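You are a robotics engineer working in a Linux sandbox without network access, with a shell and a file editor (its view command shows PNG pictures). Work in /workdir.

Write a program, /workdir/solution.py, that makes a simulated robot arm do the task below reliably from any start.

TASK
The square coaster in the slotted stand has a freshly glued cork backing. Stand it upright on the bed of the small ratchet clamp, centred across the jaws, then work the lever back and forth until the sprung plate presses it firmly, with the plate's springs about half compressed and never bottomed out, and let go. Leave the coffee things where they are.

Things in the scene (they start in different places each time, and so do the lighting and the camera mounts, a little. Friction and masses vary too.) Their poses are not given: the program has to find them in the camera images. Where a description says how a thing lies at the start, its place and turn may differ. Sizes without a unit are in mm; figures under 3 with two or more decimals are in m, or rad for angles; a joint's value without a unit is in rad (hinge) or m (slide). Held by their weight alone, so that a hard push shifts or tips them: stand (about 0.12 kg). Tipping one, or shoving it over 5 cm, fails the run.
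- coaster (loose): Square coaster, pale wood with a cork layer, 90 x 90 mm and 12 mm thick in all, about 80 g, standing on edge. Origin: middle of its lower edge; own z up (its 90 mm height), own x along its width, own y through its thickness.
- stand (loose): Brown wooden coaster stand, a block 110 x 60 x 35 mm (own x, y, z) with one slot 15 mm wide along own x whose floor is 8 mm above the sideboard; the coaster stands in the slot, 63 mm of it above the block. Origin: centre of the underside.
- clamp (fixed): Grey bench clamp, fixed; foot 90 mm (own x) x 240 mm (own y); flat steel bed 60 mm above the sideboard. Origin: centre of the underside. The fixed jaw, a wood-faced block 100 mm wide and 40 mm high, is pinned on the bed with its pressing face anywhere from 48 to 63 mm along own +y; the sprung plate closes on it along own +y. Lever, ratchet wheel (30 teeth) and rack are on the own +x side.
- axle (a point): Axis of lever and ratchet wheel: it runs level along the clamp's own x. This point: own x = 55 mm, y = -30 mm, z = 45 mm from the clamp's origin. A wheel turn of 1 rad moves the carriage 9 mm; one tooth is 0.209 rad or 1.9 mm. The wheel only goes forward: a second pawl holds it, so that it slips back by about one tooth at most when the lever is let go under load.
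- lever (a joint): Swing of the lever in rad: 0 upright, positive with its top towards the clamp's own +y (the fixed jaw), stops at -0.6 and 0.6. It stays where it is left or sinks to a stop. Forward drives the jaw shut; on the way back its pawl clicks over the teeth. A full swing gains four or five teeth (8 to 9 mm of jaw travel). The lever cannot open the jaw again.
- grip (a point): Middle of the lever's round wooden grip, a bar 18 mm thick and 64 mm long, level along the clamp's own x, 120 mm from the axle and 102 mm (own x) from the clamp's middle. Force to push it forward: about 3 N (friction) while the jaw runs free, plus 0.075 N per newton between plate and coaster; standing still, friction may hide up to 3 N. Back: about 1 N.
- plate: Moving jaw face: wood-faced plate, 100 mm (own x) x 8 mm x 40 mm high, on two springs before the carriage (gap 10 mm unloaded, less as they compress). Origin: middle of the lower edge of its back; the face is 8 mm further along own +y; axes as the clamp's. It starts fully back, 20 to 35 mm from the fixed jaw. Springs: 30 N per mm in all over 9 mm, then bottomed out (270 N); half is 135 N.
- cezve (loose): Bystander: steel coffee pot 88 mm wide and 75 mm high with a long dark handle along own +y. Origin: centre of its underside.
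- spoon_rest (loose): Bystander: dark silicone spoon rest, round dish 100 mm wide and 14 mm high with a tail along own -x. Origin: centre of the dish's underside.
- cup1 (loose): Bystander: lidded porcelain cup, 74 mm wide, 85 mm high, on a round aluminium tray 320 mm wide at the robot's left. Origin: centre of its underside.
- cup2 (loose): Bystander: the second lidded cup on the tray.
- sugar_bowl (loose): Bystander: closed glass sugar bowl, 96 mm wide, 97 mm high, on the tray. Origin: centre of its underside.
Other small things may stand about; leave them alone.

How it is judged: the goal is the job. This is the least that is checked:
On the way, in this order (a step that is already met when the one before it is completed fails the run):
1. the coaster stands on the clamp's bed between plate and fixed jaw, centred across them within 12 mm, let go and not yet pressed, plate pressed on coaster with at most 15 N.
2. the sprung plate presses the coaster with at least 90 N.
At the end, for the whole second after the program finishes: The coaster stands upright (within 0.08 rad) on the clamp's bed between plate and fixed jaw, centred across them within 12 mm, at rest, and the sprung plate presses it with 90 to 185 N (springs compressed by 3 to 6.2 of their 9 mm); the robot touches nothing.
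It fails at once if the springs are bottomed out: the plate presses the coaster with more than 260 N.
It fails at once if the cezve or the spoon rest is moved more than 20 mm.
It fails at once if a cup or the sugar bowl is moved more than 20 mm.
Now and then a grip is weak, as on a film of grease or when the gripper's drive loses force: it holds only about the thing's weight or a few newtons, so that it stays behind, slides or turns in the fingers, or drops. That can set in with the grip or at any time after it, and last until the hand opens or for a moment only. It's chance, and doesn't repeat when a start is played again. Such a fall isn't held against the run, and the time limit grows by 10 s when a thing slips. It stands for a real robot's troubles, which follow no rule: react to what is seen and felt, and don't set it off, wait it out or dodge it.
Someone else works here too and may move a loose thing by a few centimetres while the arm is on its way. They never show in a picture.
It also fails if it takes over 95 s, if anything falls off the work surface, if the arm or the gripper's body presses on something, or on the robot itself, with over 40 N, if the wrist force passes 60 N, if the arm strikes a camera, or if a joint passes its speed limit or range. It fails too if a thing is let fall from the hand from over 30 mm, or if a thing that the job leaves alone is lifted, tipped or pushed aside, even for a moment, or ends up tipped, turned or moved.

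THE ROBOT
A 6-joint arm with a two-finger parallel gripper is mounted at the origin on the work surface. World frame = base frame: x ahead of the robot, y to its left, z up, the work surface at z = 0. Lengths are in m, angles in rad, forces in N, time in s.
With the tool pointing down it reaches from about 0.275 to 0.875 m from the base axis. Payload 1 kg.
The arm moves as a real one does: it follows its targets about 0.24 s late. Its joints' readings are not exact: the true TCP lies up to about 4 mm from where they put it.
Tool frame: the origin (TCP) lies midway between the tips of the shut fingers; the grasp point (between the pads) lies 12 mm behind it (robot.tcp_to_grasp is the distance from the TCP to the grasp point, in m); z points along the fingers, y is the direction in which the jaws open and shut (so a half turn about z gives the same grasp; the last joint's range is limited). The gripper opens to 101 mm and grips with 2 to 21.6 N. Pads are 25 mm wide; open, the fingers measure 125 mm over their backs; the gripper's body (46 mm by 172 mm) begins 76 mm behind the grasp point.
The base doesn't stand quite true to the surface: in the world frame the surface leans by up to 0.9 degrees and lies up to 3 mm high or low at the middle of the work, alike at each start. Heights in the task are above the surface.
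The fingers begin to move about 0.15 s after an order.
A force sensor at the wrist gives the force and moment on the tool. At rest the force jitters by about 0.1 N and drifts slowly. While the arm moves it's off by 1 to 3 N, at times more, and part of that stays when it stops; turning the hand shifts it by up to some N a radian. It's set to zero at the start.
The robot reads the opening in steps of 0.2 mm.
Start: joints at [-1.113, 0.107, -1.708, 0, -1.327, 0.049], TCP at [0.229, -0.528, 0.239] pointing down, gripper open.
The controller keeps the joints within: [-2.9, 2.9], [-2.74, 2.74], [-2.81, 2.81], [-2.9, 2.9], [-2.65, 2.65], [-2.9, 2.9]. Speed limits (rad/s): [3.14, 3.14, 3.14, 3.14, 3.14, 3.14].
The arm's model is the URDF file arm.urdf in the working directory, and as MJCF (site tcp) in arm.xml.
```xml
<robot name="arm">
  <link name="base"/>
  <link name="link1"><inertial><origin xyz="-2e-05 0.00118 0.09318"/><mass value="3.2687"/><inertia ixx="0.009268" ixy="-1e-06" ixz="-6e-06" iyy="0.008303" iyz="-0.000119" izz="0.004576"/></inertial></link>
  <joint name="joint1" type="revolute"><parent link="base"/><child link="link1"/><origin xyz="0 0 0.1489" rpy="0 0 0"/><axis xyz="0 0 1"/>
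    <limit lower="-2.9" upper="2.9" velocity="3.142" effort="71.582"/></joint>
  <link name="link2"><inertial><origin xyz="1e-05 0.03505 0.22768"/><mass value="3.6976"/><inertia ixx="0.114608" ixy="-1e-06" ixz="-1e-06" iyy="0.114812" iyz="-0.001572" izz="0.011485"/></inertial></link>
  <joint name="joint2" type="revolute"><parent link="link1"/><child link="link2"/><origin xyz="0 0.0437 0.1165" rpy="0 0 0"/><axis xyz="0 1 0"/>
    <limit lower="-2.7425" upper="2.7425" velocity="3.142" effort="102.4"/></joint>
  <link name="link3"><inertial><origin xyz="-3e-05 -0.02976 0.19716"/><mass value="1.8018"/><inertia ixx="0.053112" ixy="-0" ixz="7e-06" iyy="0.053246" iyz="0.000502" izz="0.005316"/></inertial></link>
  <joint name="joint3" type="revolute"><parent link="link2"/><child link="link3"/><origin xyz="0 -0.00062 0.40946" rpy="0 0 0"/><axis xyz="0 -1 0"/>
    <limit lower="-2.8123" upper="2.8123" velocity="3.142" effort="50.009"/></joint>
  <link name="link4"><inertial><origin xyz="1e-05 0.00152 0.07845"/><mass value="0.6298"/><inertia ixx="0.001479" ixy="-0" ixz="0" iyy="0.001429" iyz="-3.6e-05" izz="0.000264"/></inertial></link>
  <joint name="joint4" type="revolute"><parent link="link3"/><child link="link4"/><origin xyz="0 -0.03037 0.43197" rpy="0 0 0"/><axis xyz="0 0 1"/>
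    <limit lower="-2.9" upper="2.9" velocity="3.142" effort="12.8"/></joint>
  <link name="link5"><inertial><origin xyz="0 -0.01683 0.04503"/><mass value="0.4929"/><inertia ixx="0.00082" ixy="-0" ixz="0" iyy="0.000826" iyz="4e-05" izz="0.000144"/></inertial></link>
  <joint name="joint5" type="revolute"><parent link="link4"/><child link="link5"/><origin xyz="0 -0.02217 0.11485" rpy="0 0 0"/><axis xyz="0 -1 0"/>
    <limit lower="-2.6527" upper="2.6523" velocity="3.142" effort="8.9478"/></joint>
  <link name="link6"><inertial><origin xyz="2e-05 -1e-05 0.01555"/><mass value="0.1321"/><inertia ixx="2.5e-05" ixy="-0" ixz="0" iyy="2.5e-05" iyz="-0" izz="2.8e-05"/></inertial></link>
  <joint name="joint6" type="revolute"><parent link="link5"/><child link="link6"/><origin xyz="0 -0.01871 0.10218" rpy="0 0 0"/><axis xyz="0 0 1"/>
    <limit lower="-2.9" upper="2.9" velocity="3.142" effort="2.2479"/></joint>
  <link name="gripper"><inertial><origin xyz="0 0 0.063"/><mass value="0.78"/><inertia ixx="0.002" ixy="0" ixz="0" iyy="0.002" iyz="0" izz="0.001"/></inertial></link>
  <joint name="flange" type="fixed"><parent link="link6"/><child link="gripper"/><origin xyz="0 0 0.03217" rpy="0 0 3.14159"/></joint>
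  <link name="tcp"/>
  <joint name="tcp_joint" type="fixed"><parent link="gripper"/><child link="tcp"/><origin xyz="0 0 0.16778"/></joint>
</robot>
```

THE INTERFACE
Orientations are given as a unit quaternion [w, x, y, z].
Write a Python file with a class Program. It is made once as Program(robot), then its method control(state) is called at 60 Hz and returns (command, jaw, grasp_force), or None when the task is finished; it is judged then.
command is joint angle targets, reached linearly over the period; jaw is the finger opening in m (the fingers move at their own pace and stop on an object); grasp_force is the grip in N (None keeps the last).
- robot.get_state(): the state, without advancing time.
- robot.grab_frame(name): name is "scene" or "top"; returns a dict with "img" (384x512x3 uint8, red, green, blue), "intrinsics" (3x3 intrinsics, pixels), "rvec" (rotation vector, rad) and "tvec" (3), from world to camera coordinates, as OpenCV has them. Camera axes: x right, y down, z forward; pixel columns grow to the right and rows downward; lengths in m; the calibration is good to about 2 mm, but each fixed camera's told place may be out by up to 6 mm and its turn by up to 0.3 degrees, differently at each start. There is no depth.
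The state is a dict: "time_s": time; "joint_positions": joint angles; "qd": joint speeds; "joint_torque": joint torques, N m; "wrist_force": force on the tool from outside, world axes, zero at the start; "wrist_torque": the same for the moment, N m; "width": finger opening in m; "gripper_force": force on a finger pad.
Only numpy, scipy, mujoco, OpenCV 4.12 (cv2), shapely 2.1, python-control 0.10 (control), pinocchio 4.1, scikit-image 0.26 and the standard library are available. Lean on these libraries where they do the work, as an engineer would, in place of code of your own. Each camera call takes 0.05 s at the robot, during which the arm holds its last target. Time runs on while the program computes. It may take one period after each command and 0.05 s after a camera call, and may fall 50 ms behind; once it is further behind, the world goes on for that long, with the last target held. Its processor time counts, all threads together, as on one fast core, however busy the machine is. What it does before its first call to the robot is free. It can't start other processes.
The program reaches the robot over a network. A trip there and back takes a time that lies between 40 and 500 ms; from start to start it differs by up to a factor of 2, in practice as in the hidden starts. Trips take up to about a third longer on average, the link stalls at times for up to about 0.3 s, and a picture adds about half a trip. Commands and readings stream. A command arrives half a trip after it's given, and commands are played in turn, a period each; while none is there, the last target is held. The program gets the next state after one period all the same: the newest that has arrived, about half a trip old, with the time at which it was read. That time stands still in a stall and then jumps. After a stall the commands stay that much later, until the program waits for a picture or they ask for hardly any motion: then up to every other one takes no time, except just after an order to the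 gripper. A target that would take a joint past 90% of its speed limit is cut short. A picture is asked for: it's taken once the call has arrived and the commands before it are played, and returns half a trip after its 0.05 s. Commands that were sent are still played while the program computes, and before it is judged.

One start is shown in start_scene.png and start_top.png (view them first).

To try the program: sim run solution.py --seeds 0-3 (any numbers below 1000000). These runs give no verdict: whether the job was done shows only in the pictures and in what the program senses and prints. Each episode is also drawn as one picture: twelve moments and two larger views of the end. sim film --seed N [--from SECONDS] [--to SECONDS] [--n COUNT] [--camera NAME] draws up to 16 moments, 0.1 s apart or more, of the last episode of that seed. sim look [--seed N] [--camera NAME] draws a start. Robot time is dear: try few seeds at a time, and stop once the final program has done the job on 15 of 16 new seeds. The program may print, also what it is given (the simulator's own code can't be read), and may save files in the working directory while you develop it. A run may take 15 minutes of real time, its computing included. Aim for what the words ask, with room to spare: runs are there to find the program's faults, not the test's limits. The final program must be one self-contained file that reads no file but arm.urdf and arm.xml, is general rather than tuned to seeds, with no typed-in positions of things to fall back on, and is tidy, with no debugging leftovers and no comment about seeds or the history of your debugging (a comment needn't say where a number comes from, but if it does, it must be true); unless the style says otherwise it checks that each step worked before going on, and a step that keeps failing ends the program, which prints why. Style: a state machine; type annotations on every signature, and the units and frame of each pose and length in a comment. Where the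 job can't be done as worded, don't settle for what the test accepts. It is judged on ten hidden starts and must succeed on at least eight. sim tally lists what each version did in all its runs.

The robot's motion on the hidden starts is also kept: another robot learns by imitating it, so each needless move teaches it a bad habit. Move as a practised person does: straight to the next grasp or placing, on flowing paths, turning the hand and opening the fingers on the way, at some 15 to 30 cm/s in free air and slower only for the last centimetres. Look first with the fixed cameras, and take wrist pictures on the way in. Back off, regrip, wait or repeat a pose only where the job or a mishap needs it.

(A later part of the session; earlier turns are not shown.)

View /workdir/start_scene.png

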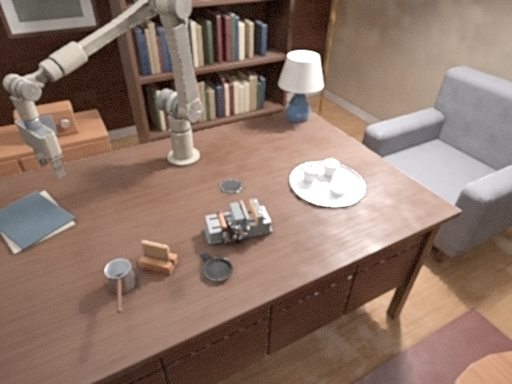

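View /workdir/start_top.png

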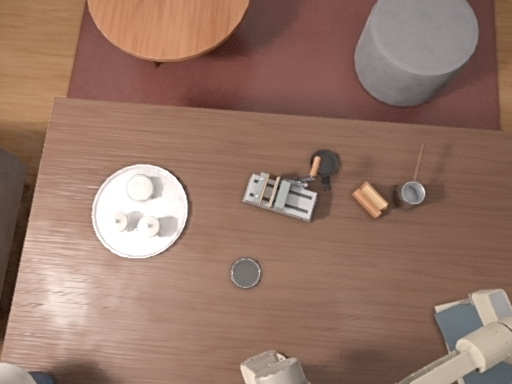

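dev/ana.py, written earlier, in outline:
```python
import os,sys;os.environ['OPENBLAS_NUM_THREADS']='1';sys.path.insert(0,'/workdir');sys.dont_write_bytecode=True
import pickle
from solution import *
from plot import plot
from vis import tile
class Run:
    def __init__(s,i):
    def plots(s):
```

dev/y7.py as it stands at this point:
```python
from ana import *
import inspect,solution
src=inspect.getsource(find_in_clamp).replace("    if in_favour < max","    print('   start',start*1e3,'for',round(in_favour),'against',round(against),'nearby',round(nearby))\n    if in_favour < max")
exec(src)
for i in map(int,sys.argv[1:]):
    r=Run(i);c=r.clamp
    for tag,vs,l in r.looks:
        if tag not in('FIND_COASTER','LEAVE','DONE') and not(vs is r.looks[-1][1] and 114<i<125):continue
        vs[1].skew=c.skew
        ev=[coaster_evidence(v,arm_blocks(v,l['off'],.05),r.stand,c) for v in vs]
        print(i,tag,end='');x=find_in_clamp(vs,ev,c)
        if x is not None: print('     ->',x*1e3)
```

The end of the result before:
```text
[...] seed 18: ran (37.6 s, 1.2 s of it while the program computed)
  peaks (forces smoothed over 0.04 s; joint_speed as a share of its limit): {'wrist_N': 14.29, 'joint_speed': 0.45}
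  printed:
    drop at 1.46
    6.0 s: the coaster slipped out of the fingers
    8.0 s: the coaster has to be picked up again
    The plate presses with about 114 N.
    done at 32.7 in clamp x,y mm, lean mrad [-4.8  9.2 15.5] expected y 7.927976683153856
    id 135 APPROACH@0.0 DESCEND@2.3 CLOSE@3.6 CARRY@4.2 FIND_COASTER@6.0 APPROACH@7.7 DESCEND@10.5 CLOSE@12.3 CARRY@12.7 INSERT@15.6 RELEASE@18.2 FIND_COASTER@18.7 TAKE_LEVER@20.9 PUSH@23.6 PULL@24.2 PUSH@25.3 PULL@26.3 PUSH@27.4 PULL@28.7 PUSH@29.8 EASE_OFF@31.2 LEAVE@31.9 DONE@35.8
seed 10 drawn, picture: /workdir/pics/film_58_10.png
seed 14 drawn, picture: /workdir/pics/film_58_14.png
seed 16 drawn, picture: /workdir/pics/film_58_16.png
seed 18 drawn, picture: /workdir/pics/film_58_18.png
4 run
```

```bash
cd /workdir && sim tally | tail -2; python dev/ana.py 133 134 136 135 >/dev/null; cd dev; cat > y8.py <<'E'
from ana import *
ov=[]
for i in map(int,sys.argv[1:]):
    r=Run(i);c=r.clamp
    for tag,vs,l in r.looks[2:]:
        if tag=='INSERT':
            vs[1].skew=c.skew
            for v in vs: ov.append(overlay(v,arm_blocks(v,l['off'],v.st['width'])+[coaster_block(pose(l['off'])@v.links[-1]@l['held'])],4))
        elif tag in('LEAVE',) or tag=='FIND_COASTER' and l['st']['time_s']>17:
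            vs[1].skew=c.skew
            for v in vs: ov.append(overlay(v,[coaster_block(c.seat if tag!='LEAVE' else c.frame@pose((0,c.jaw-.006,BED))),c.blocks(v)[-2]],6))
            ev=[coaster_evidence(v,arm_blocks(v,l['off'],.05),r.stand,c) for v in vs];x=find_in_clamp(vs,ev,c);print(i,tag,x if x is None else x*1e3)
cv2.imwrite('/tmp/b.png',tile(ov,8))
E
python y8.py 133 134 135 136
```

View /tmp/a.png

View /tmp/b.png

```text
version 10, dev/drop.py: 4 runs, on seeds 10,14,16,18; peak wrist force 29 N, highest fall 104 mm, largest shift of a thing to be left alone 2 mm
The program as it stands hasn't run.
133 FIND_COASTER [  3.3   2.7 170.6]
133 FIND_COASTER [-6.2 -0.1 10.3]
133 LEAVE [-6.8  2.8 -5. ]
134 FIND_COASTER [-0.6 -0.9 -4.5]
134 LEAVE [ -0.3   6.5 -22.2]
135 FIND_COASTER [ -3.6  -5.4 -52.1]
135 LEAVE [-4.8  9.2 15.5]
136 FIND_COASTER [ -3.2   0.4 -28.2]
136 LEAVE [ -3.2   2.5 -22.5]
```

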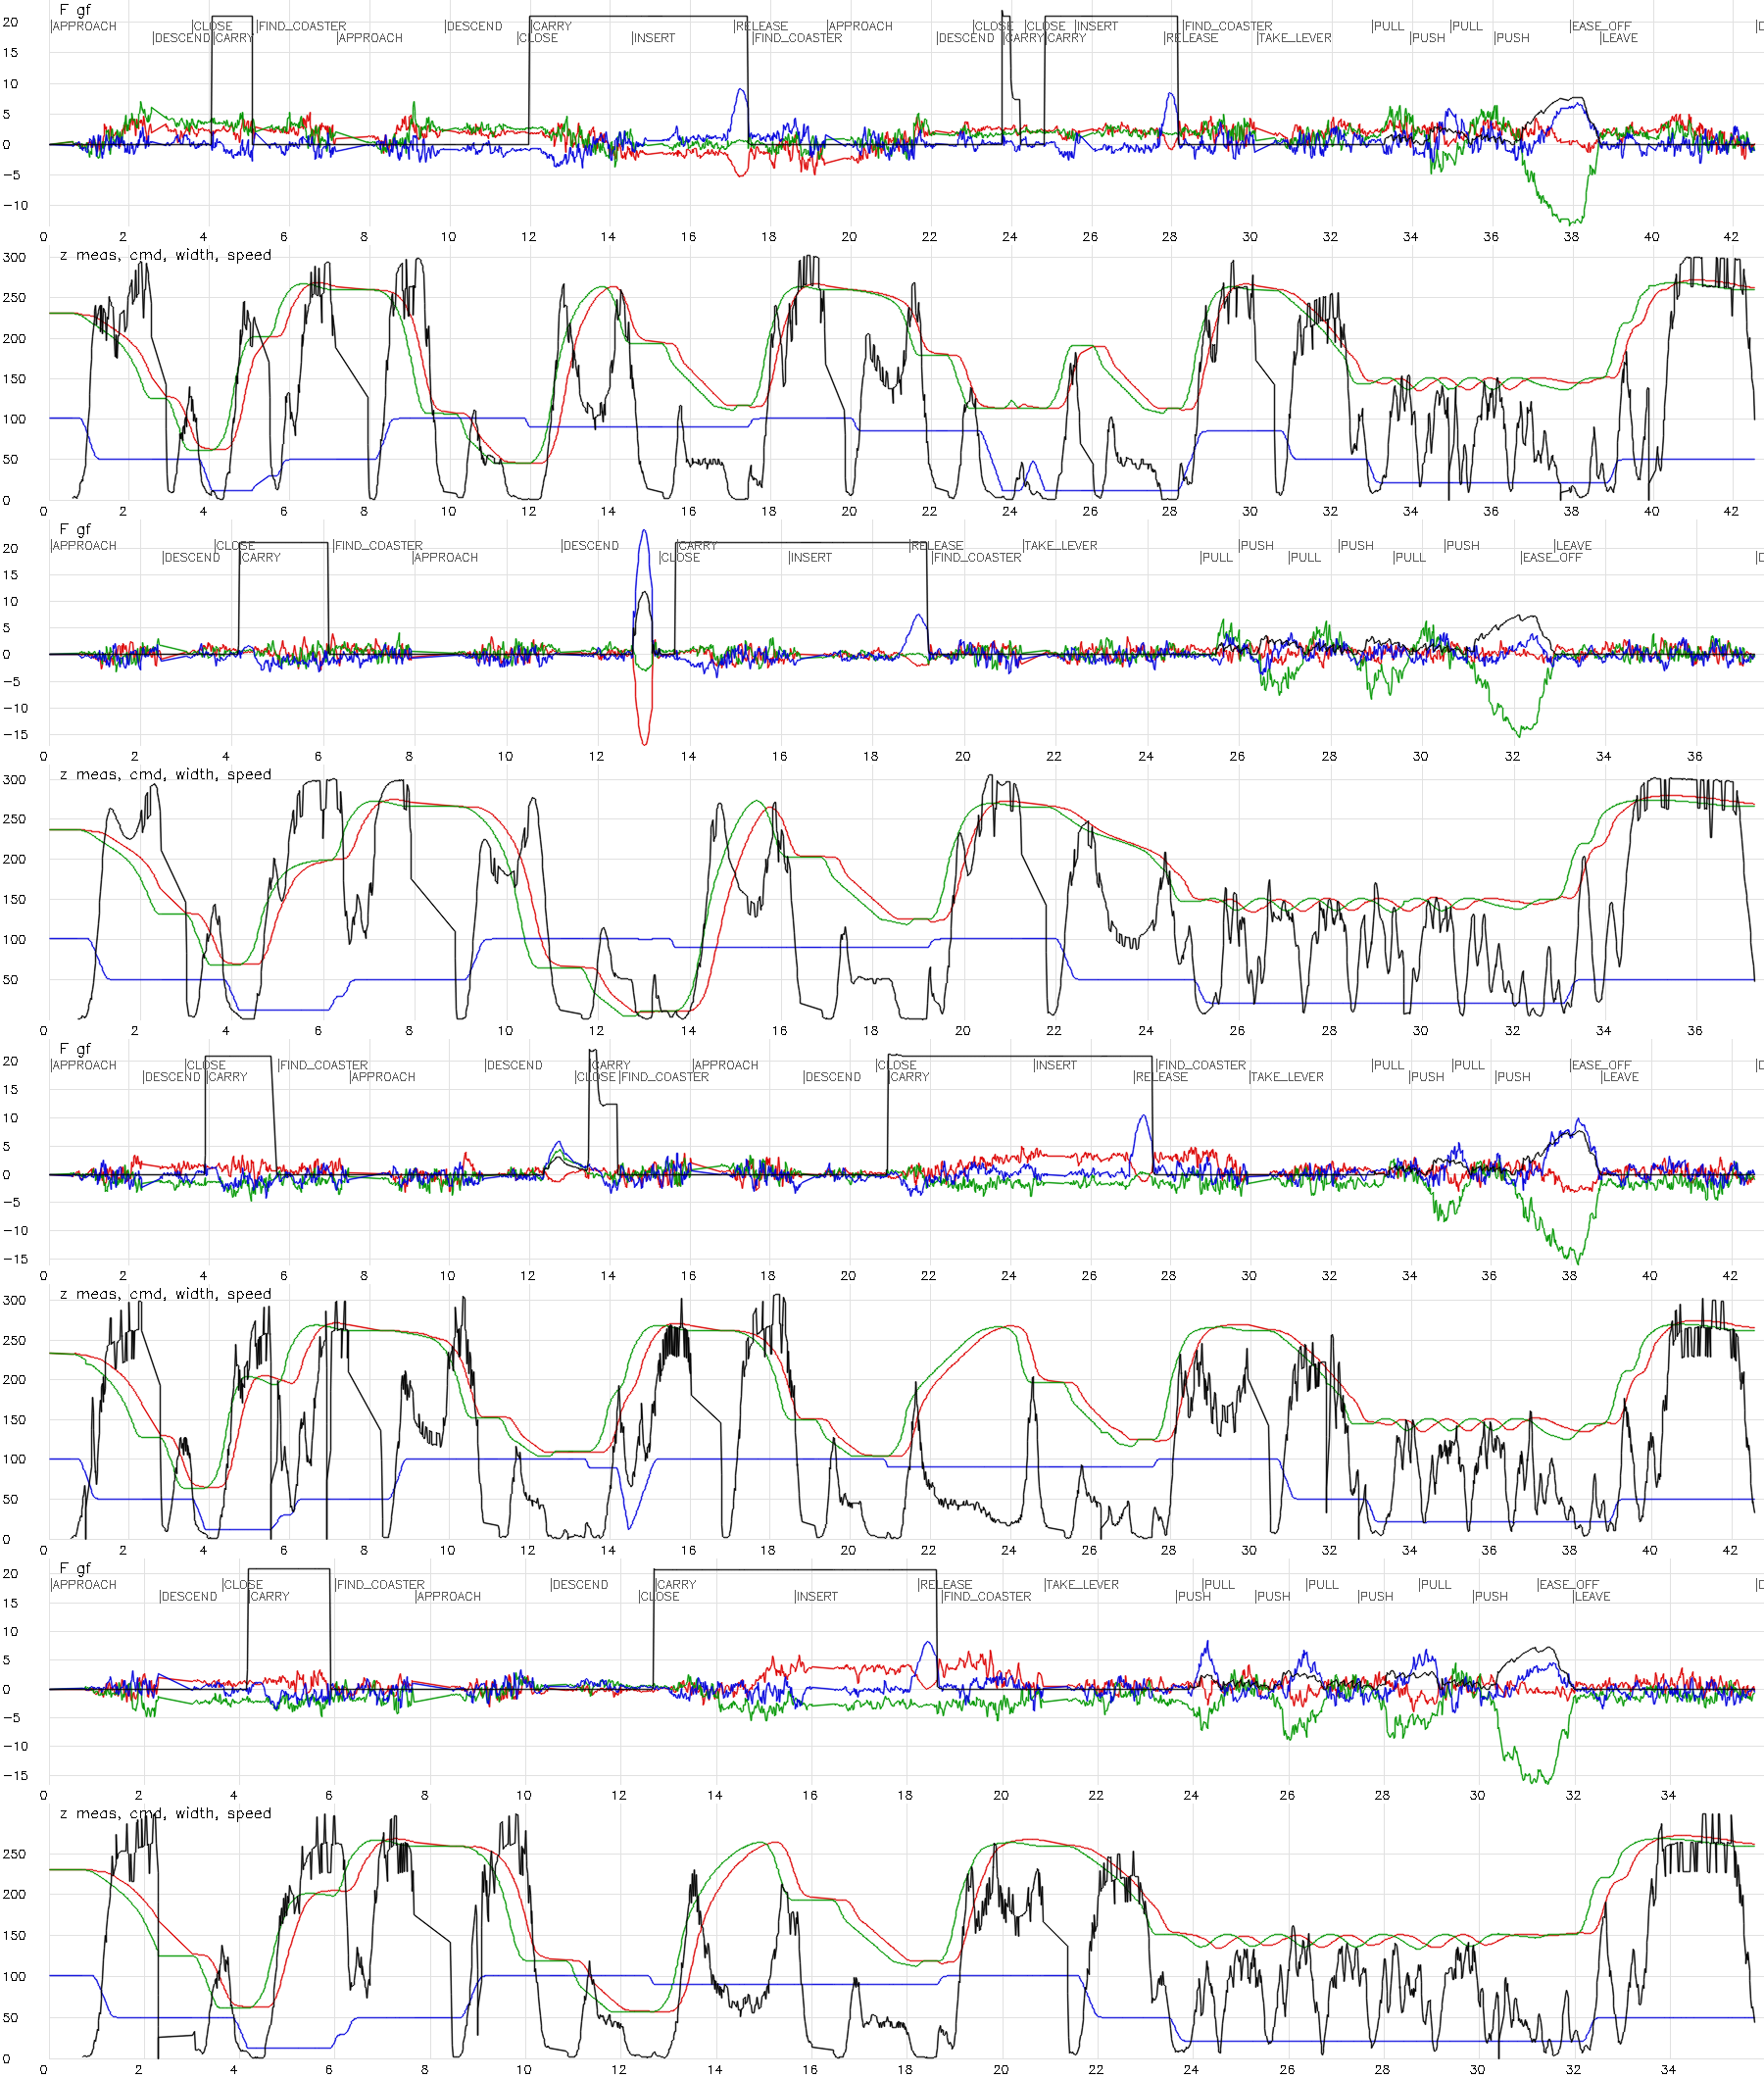

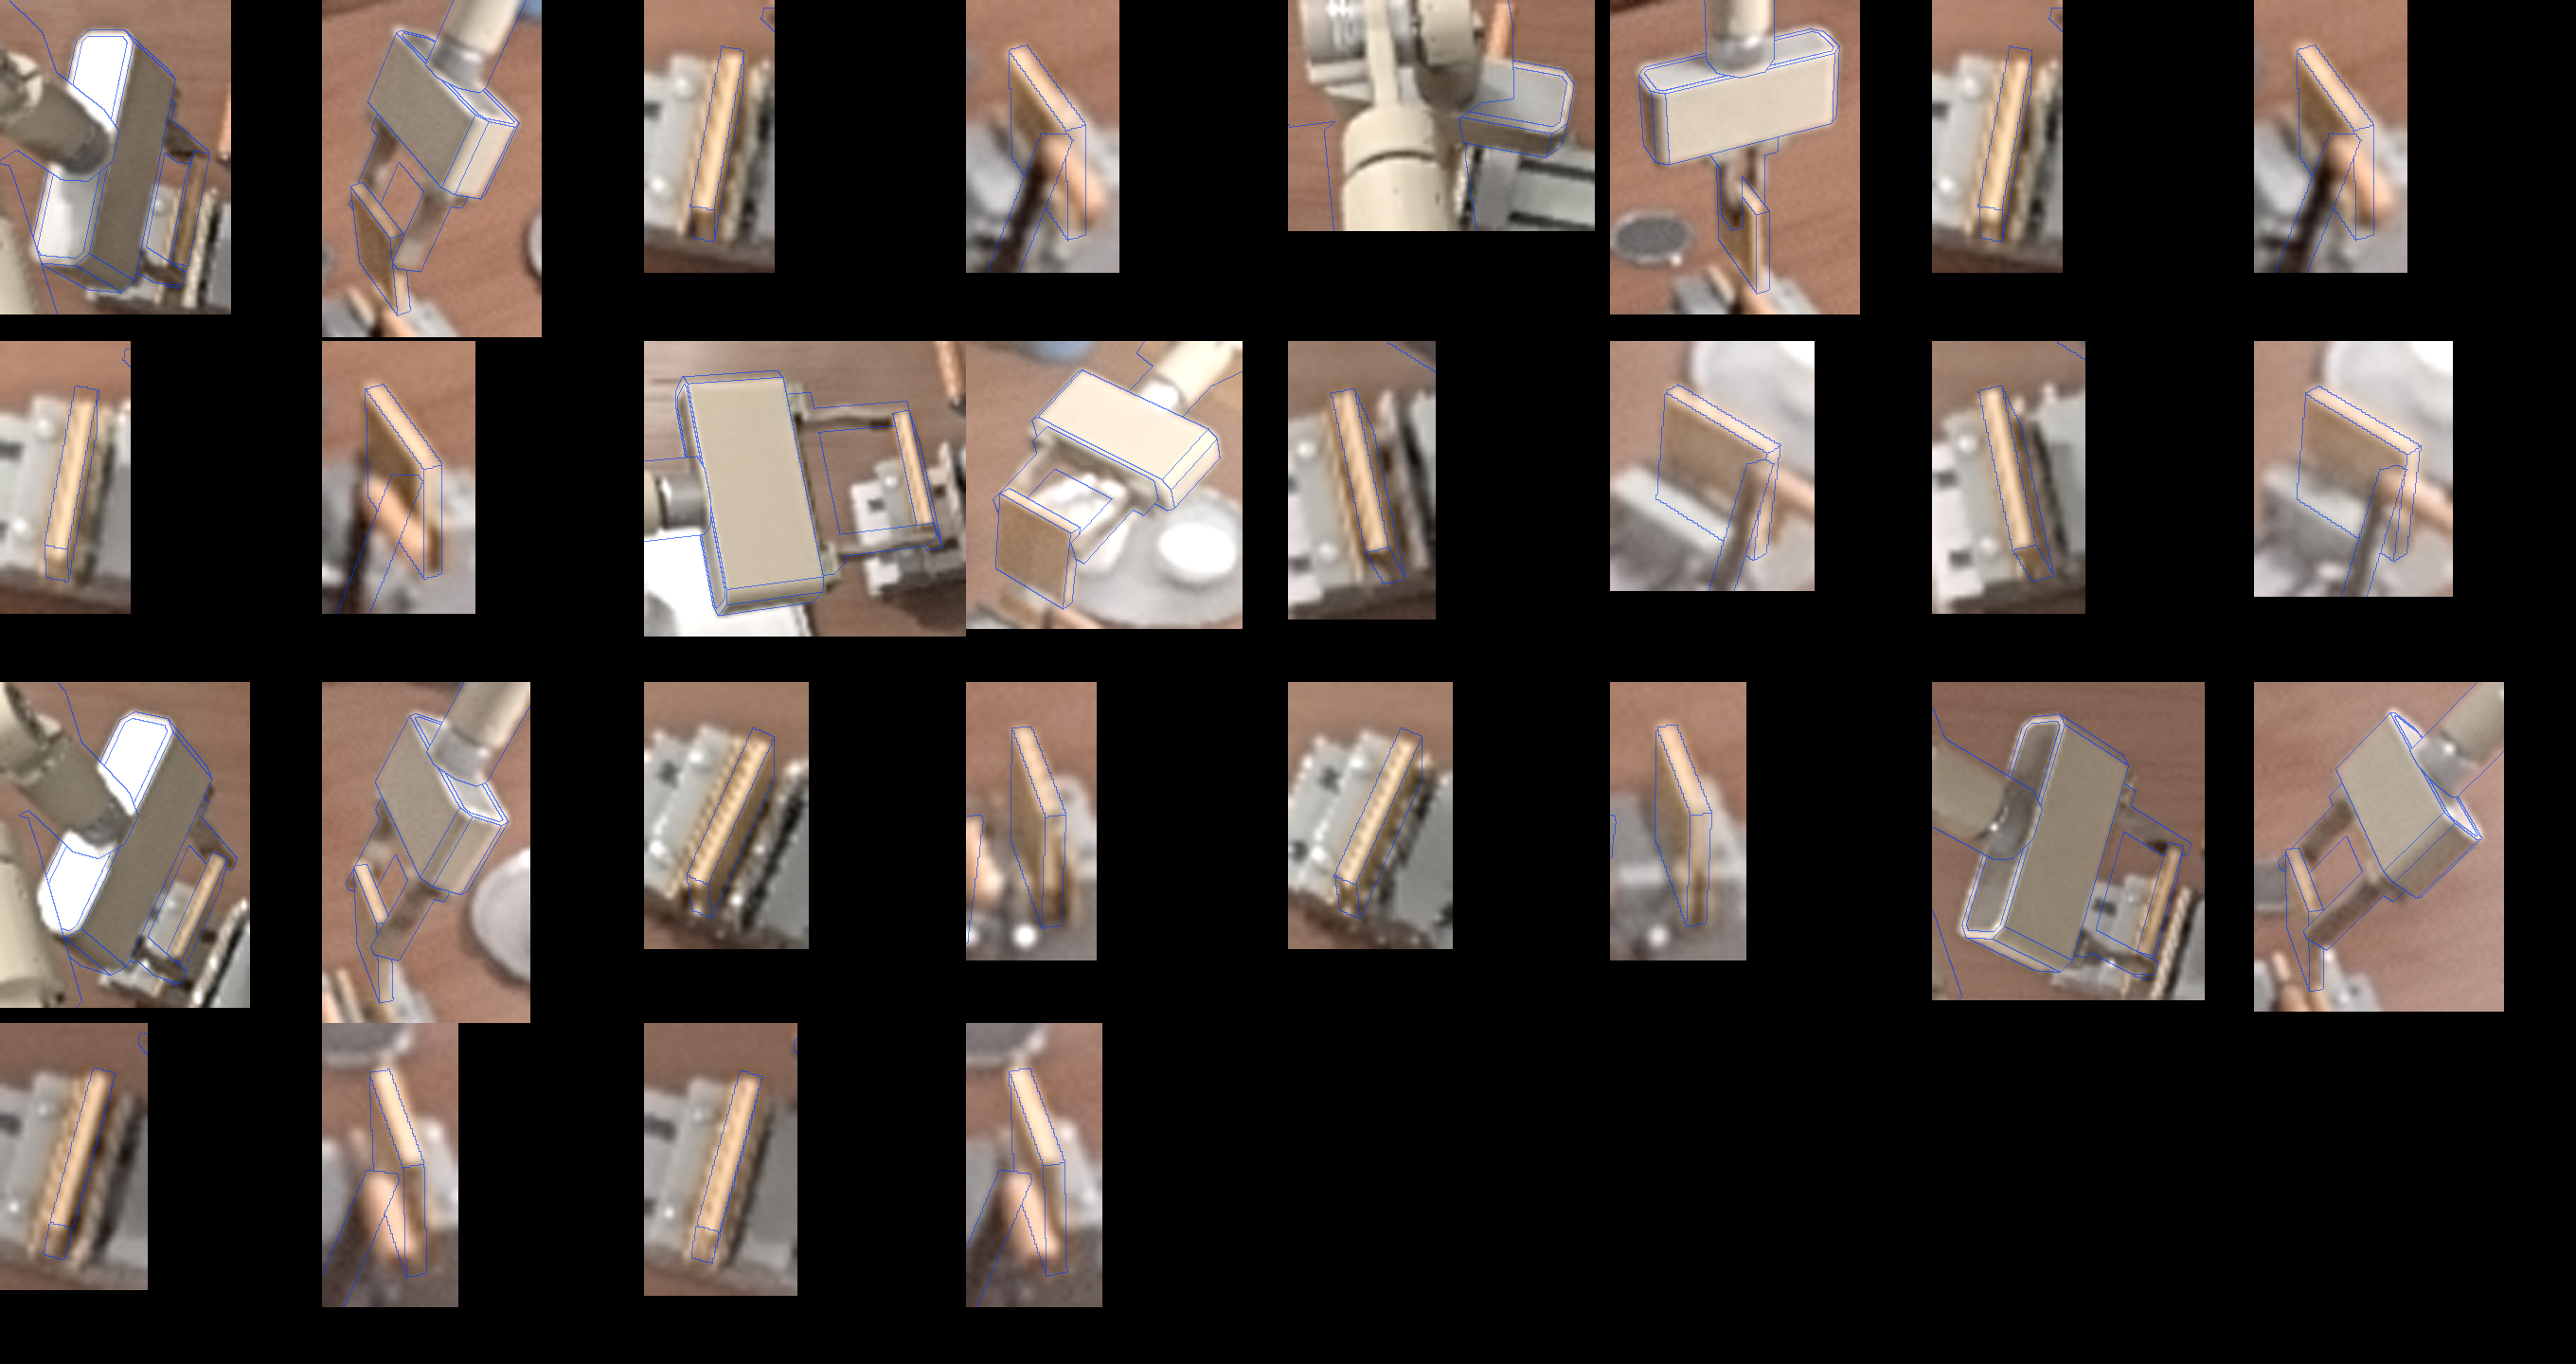

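```bash
cd /workdir/dev; python y7.py 133 134 135 136; cat > y9.py <<'E'
from ana import *
ov=[]
r=Run(133);c=r.clamp
tag,vs,l=[x for x in r.looks if x[0]=='FIND_COASTER' and x[2]['st']['time_s']>17][0];vs[1].skew=c.skew
ev=[coaster_evidence(v,arm_blocks(v,l['off'],.05),r.stand,c) for v in vs]
x=find_in_clamp(vs,ev,c)
for v,e in zip(vs,ev):
    b=[coaster_block(c.seat@pose((x[0],x[1],0),(x[2],0,0)))]
    ov.append(overlay(v,b,10));p=Patch(v,b)
    ov.append(cv2.cvtColor(cv2.resize(((e[p.corner[1]:p.corner[1]+p.height,p.corner[0]:p.corner[0]+p.width]+1)*127).astype(np.uint8),None,fx=10,fy=10,interpolation=0),cv2.COLOR_GRAY2BGR))
cv2.imwrite('/tmp/b.png',tile(ov,4))
E
python y9.py
```

View /tmp/b.png

```text
133 FIND_COASTER   start [  0.    4.4 219.9] for 0 against 123 nearby 0
133 FIND_COASTER   start [  0.   0. 110.] for 0 against 138 nearby 0
133 FIND_COASTER   start [  0.   0. 110.] for 99 against 7 nearby 134
     -> [  3.3   2.7 170.6]
133 FIND_COASTER   start [-10.   0.   0.] for 108 against 10 nearby 135
     -> [-6.2 -0.1 10.3]
133 LEAVE   start [-10.    4.4   0. ] for 123 against 3 nearby 132
     -> [-6.8  2.8 -5. ]
134 FIND_COASTER   start [0.  7.6 0. ] for 1 against 358 nearby 1
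134 FIND_COASTER   start [0. 0. 0.] for 235 against 57 nearby 290
     -> [-0.6 -0.9 -4.5]
134 LEAVE   start [0.  7.6 0. ] for 204 against 68 nearby 246
     -> [ -0.3   6.5 -22.2]
135 FIND_COASTER   start [0.  7.9 0. ] for 0 against 140 nearby 0
135 FIND_COASTER   start [-5.  -7.9  0. ] for 145 against 16 nearby 170
     -> [ -3.6  -5.4 -52.1]
135 LEAVE   start [-10.    7.9   0. ] for 83 against 3 nearby 132
     -> [-4.8  9.2 15.5]
136 FIND_COASTER   start [  10.    -4.8 -241.3] for 130 against 27 nearby 947
136 FIND_COASTER   start [   0.    -4.8 -241.3] for 119 against 29 nearby 988
136 FIND_COASTER   start [-5.  0.  0.] for 79 against 0 nearby 99
     -> [ -3.2   0.4 -28.2]
136 LEAVE   start [0.  4.8 0. ] for 81 against 3 nearby 104
     -> [ -3.2   2.5 -22.5]
```

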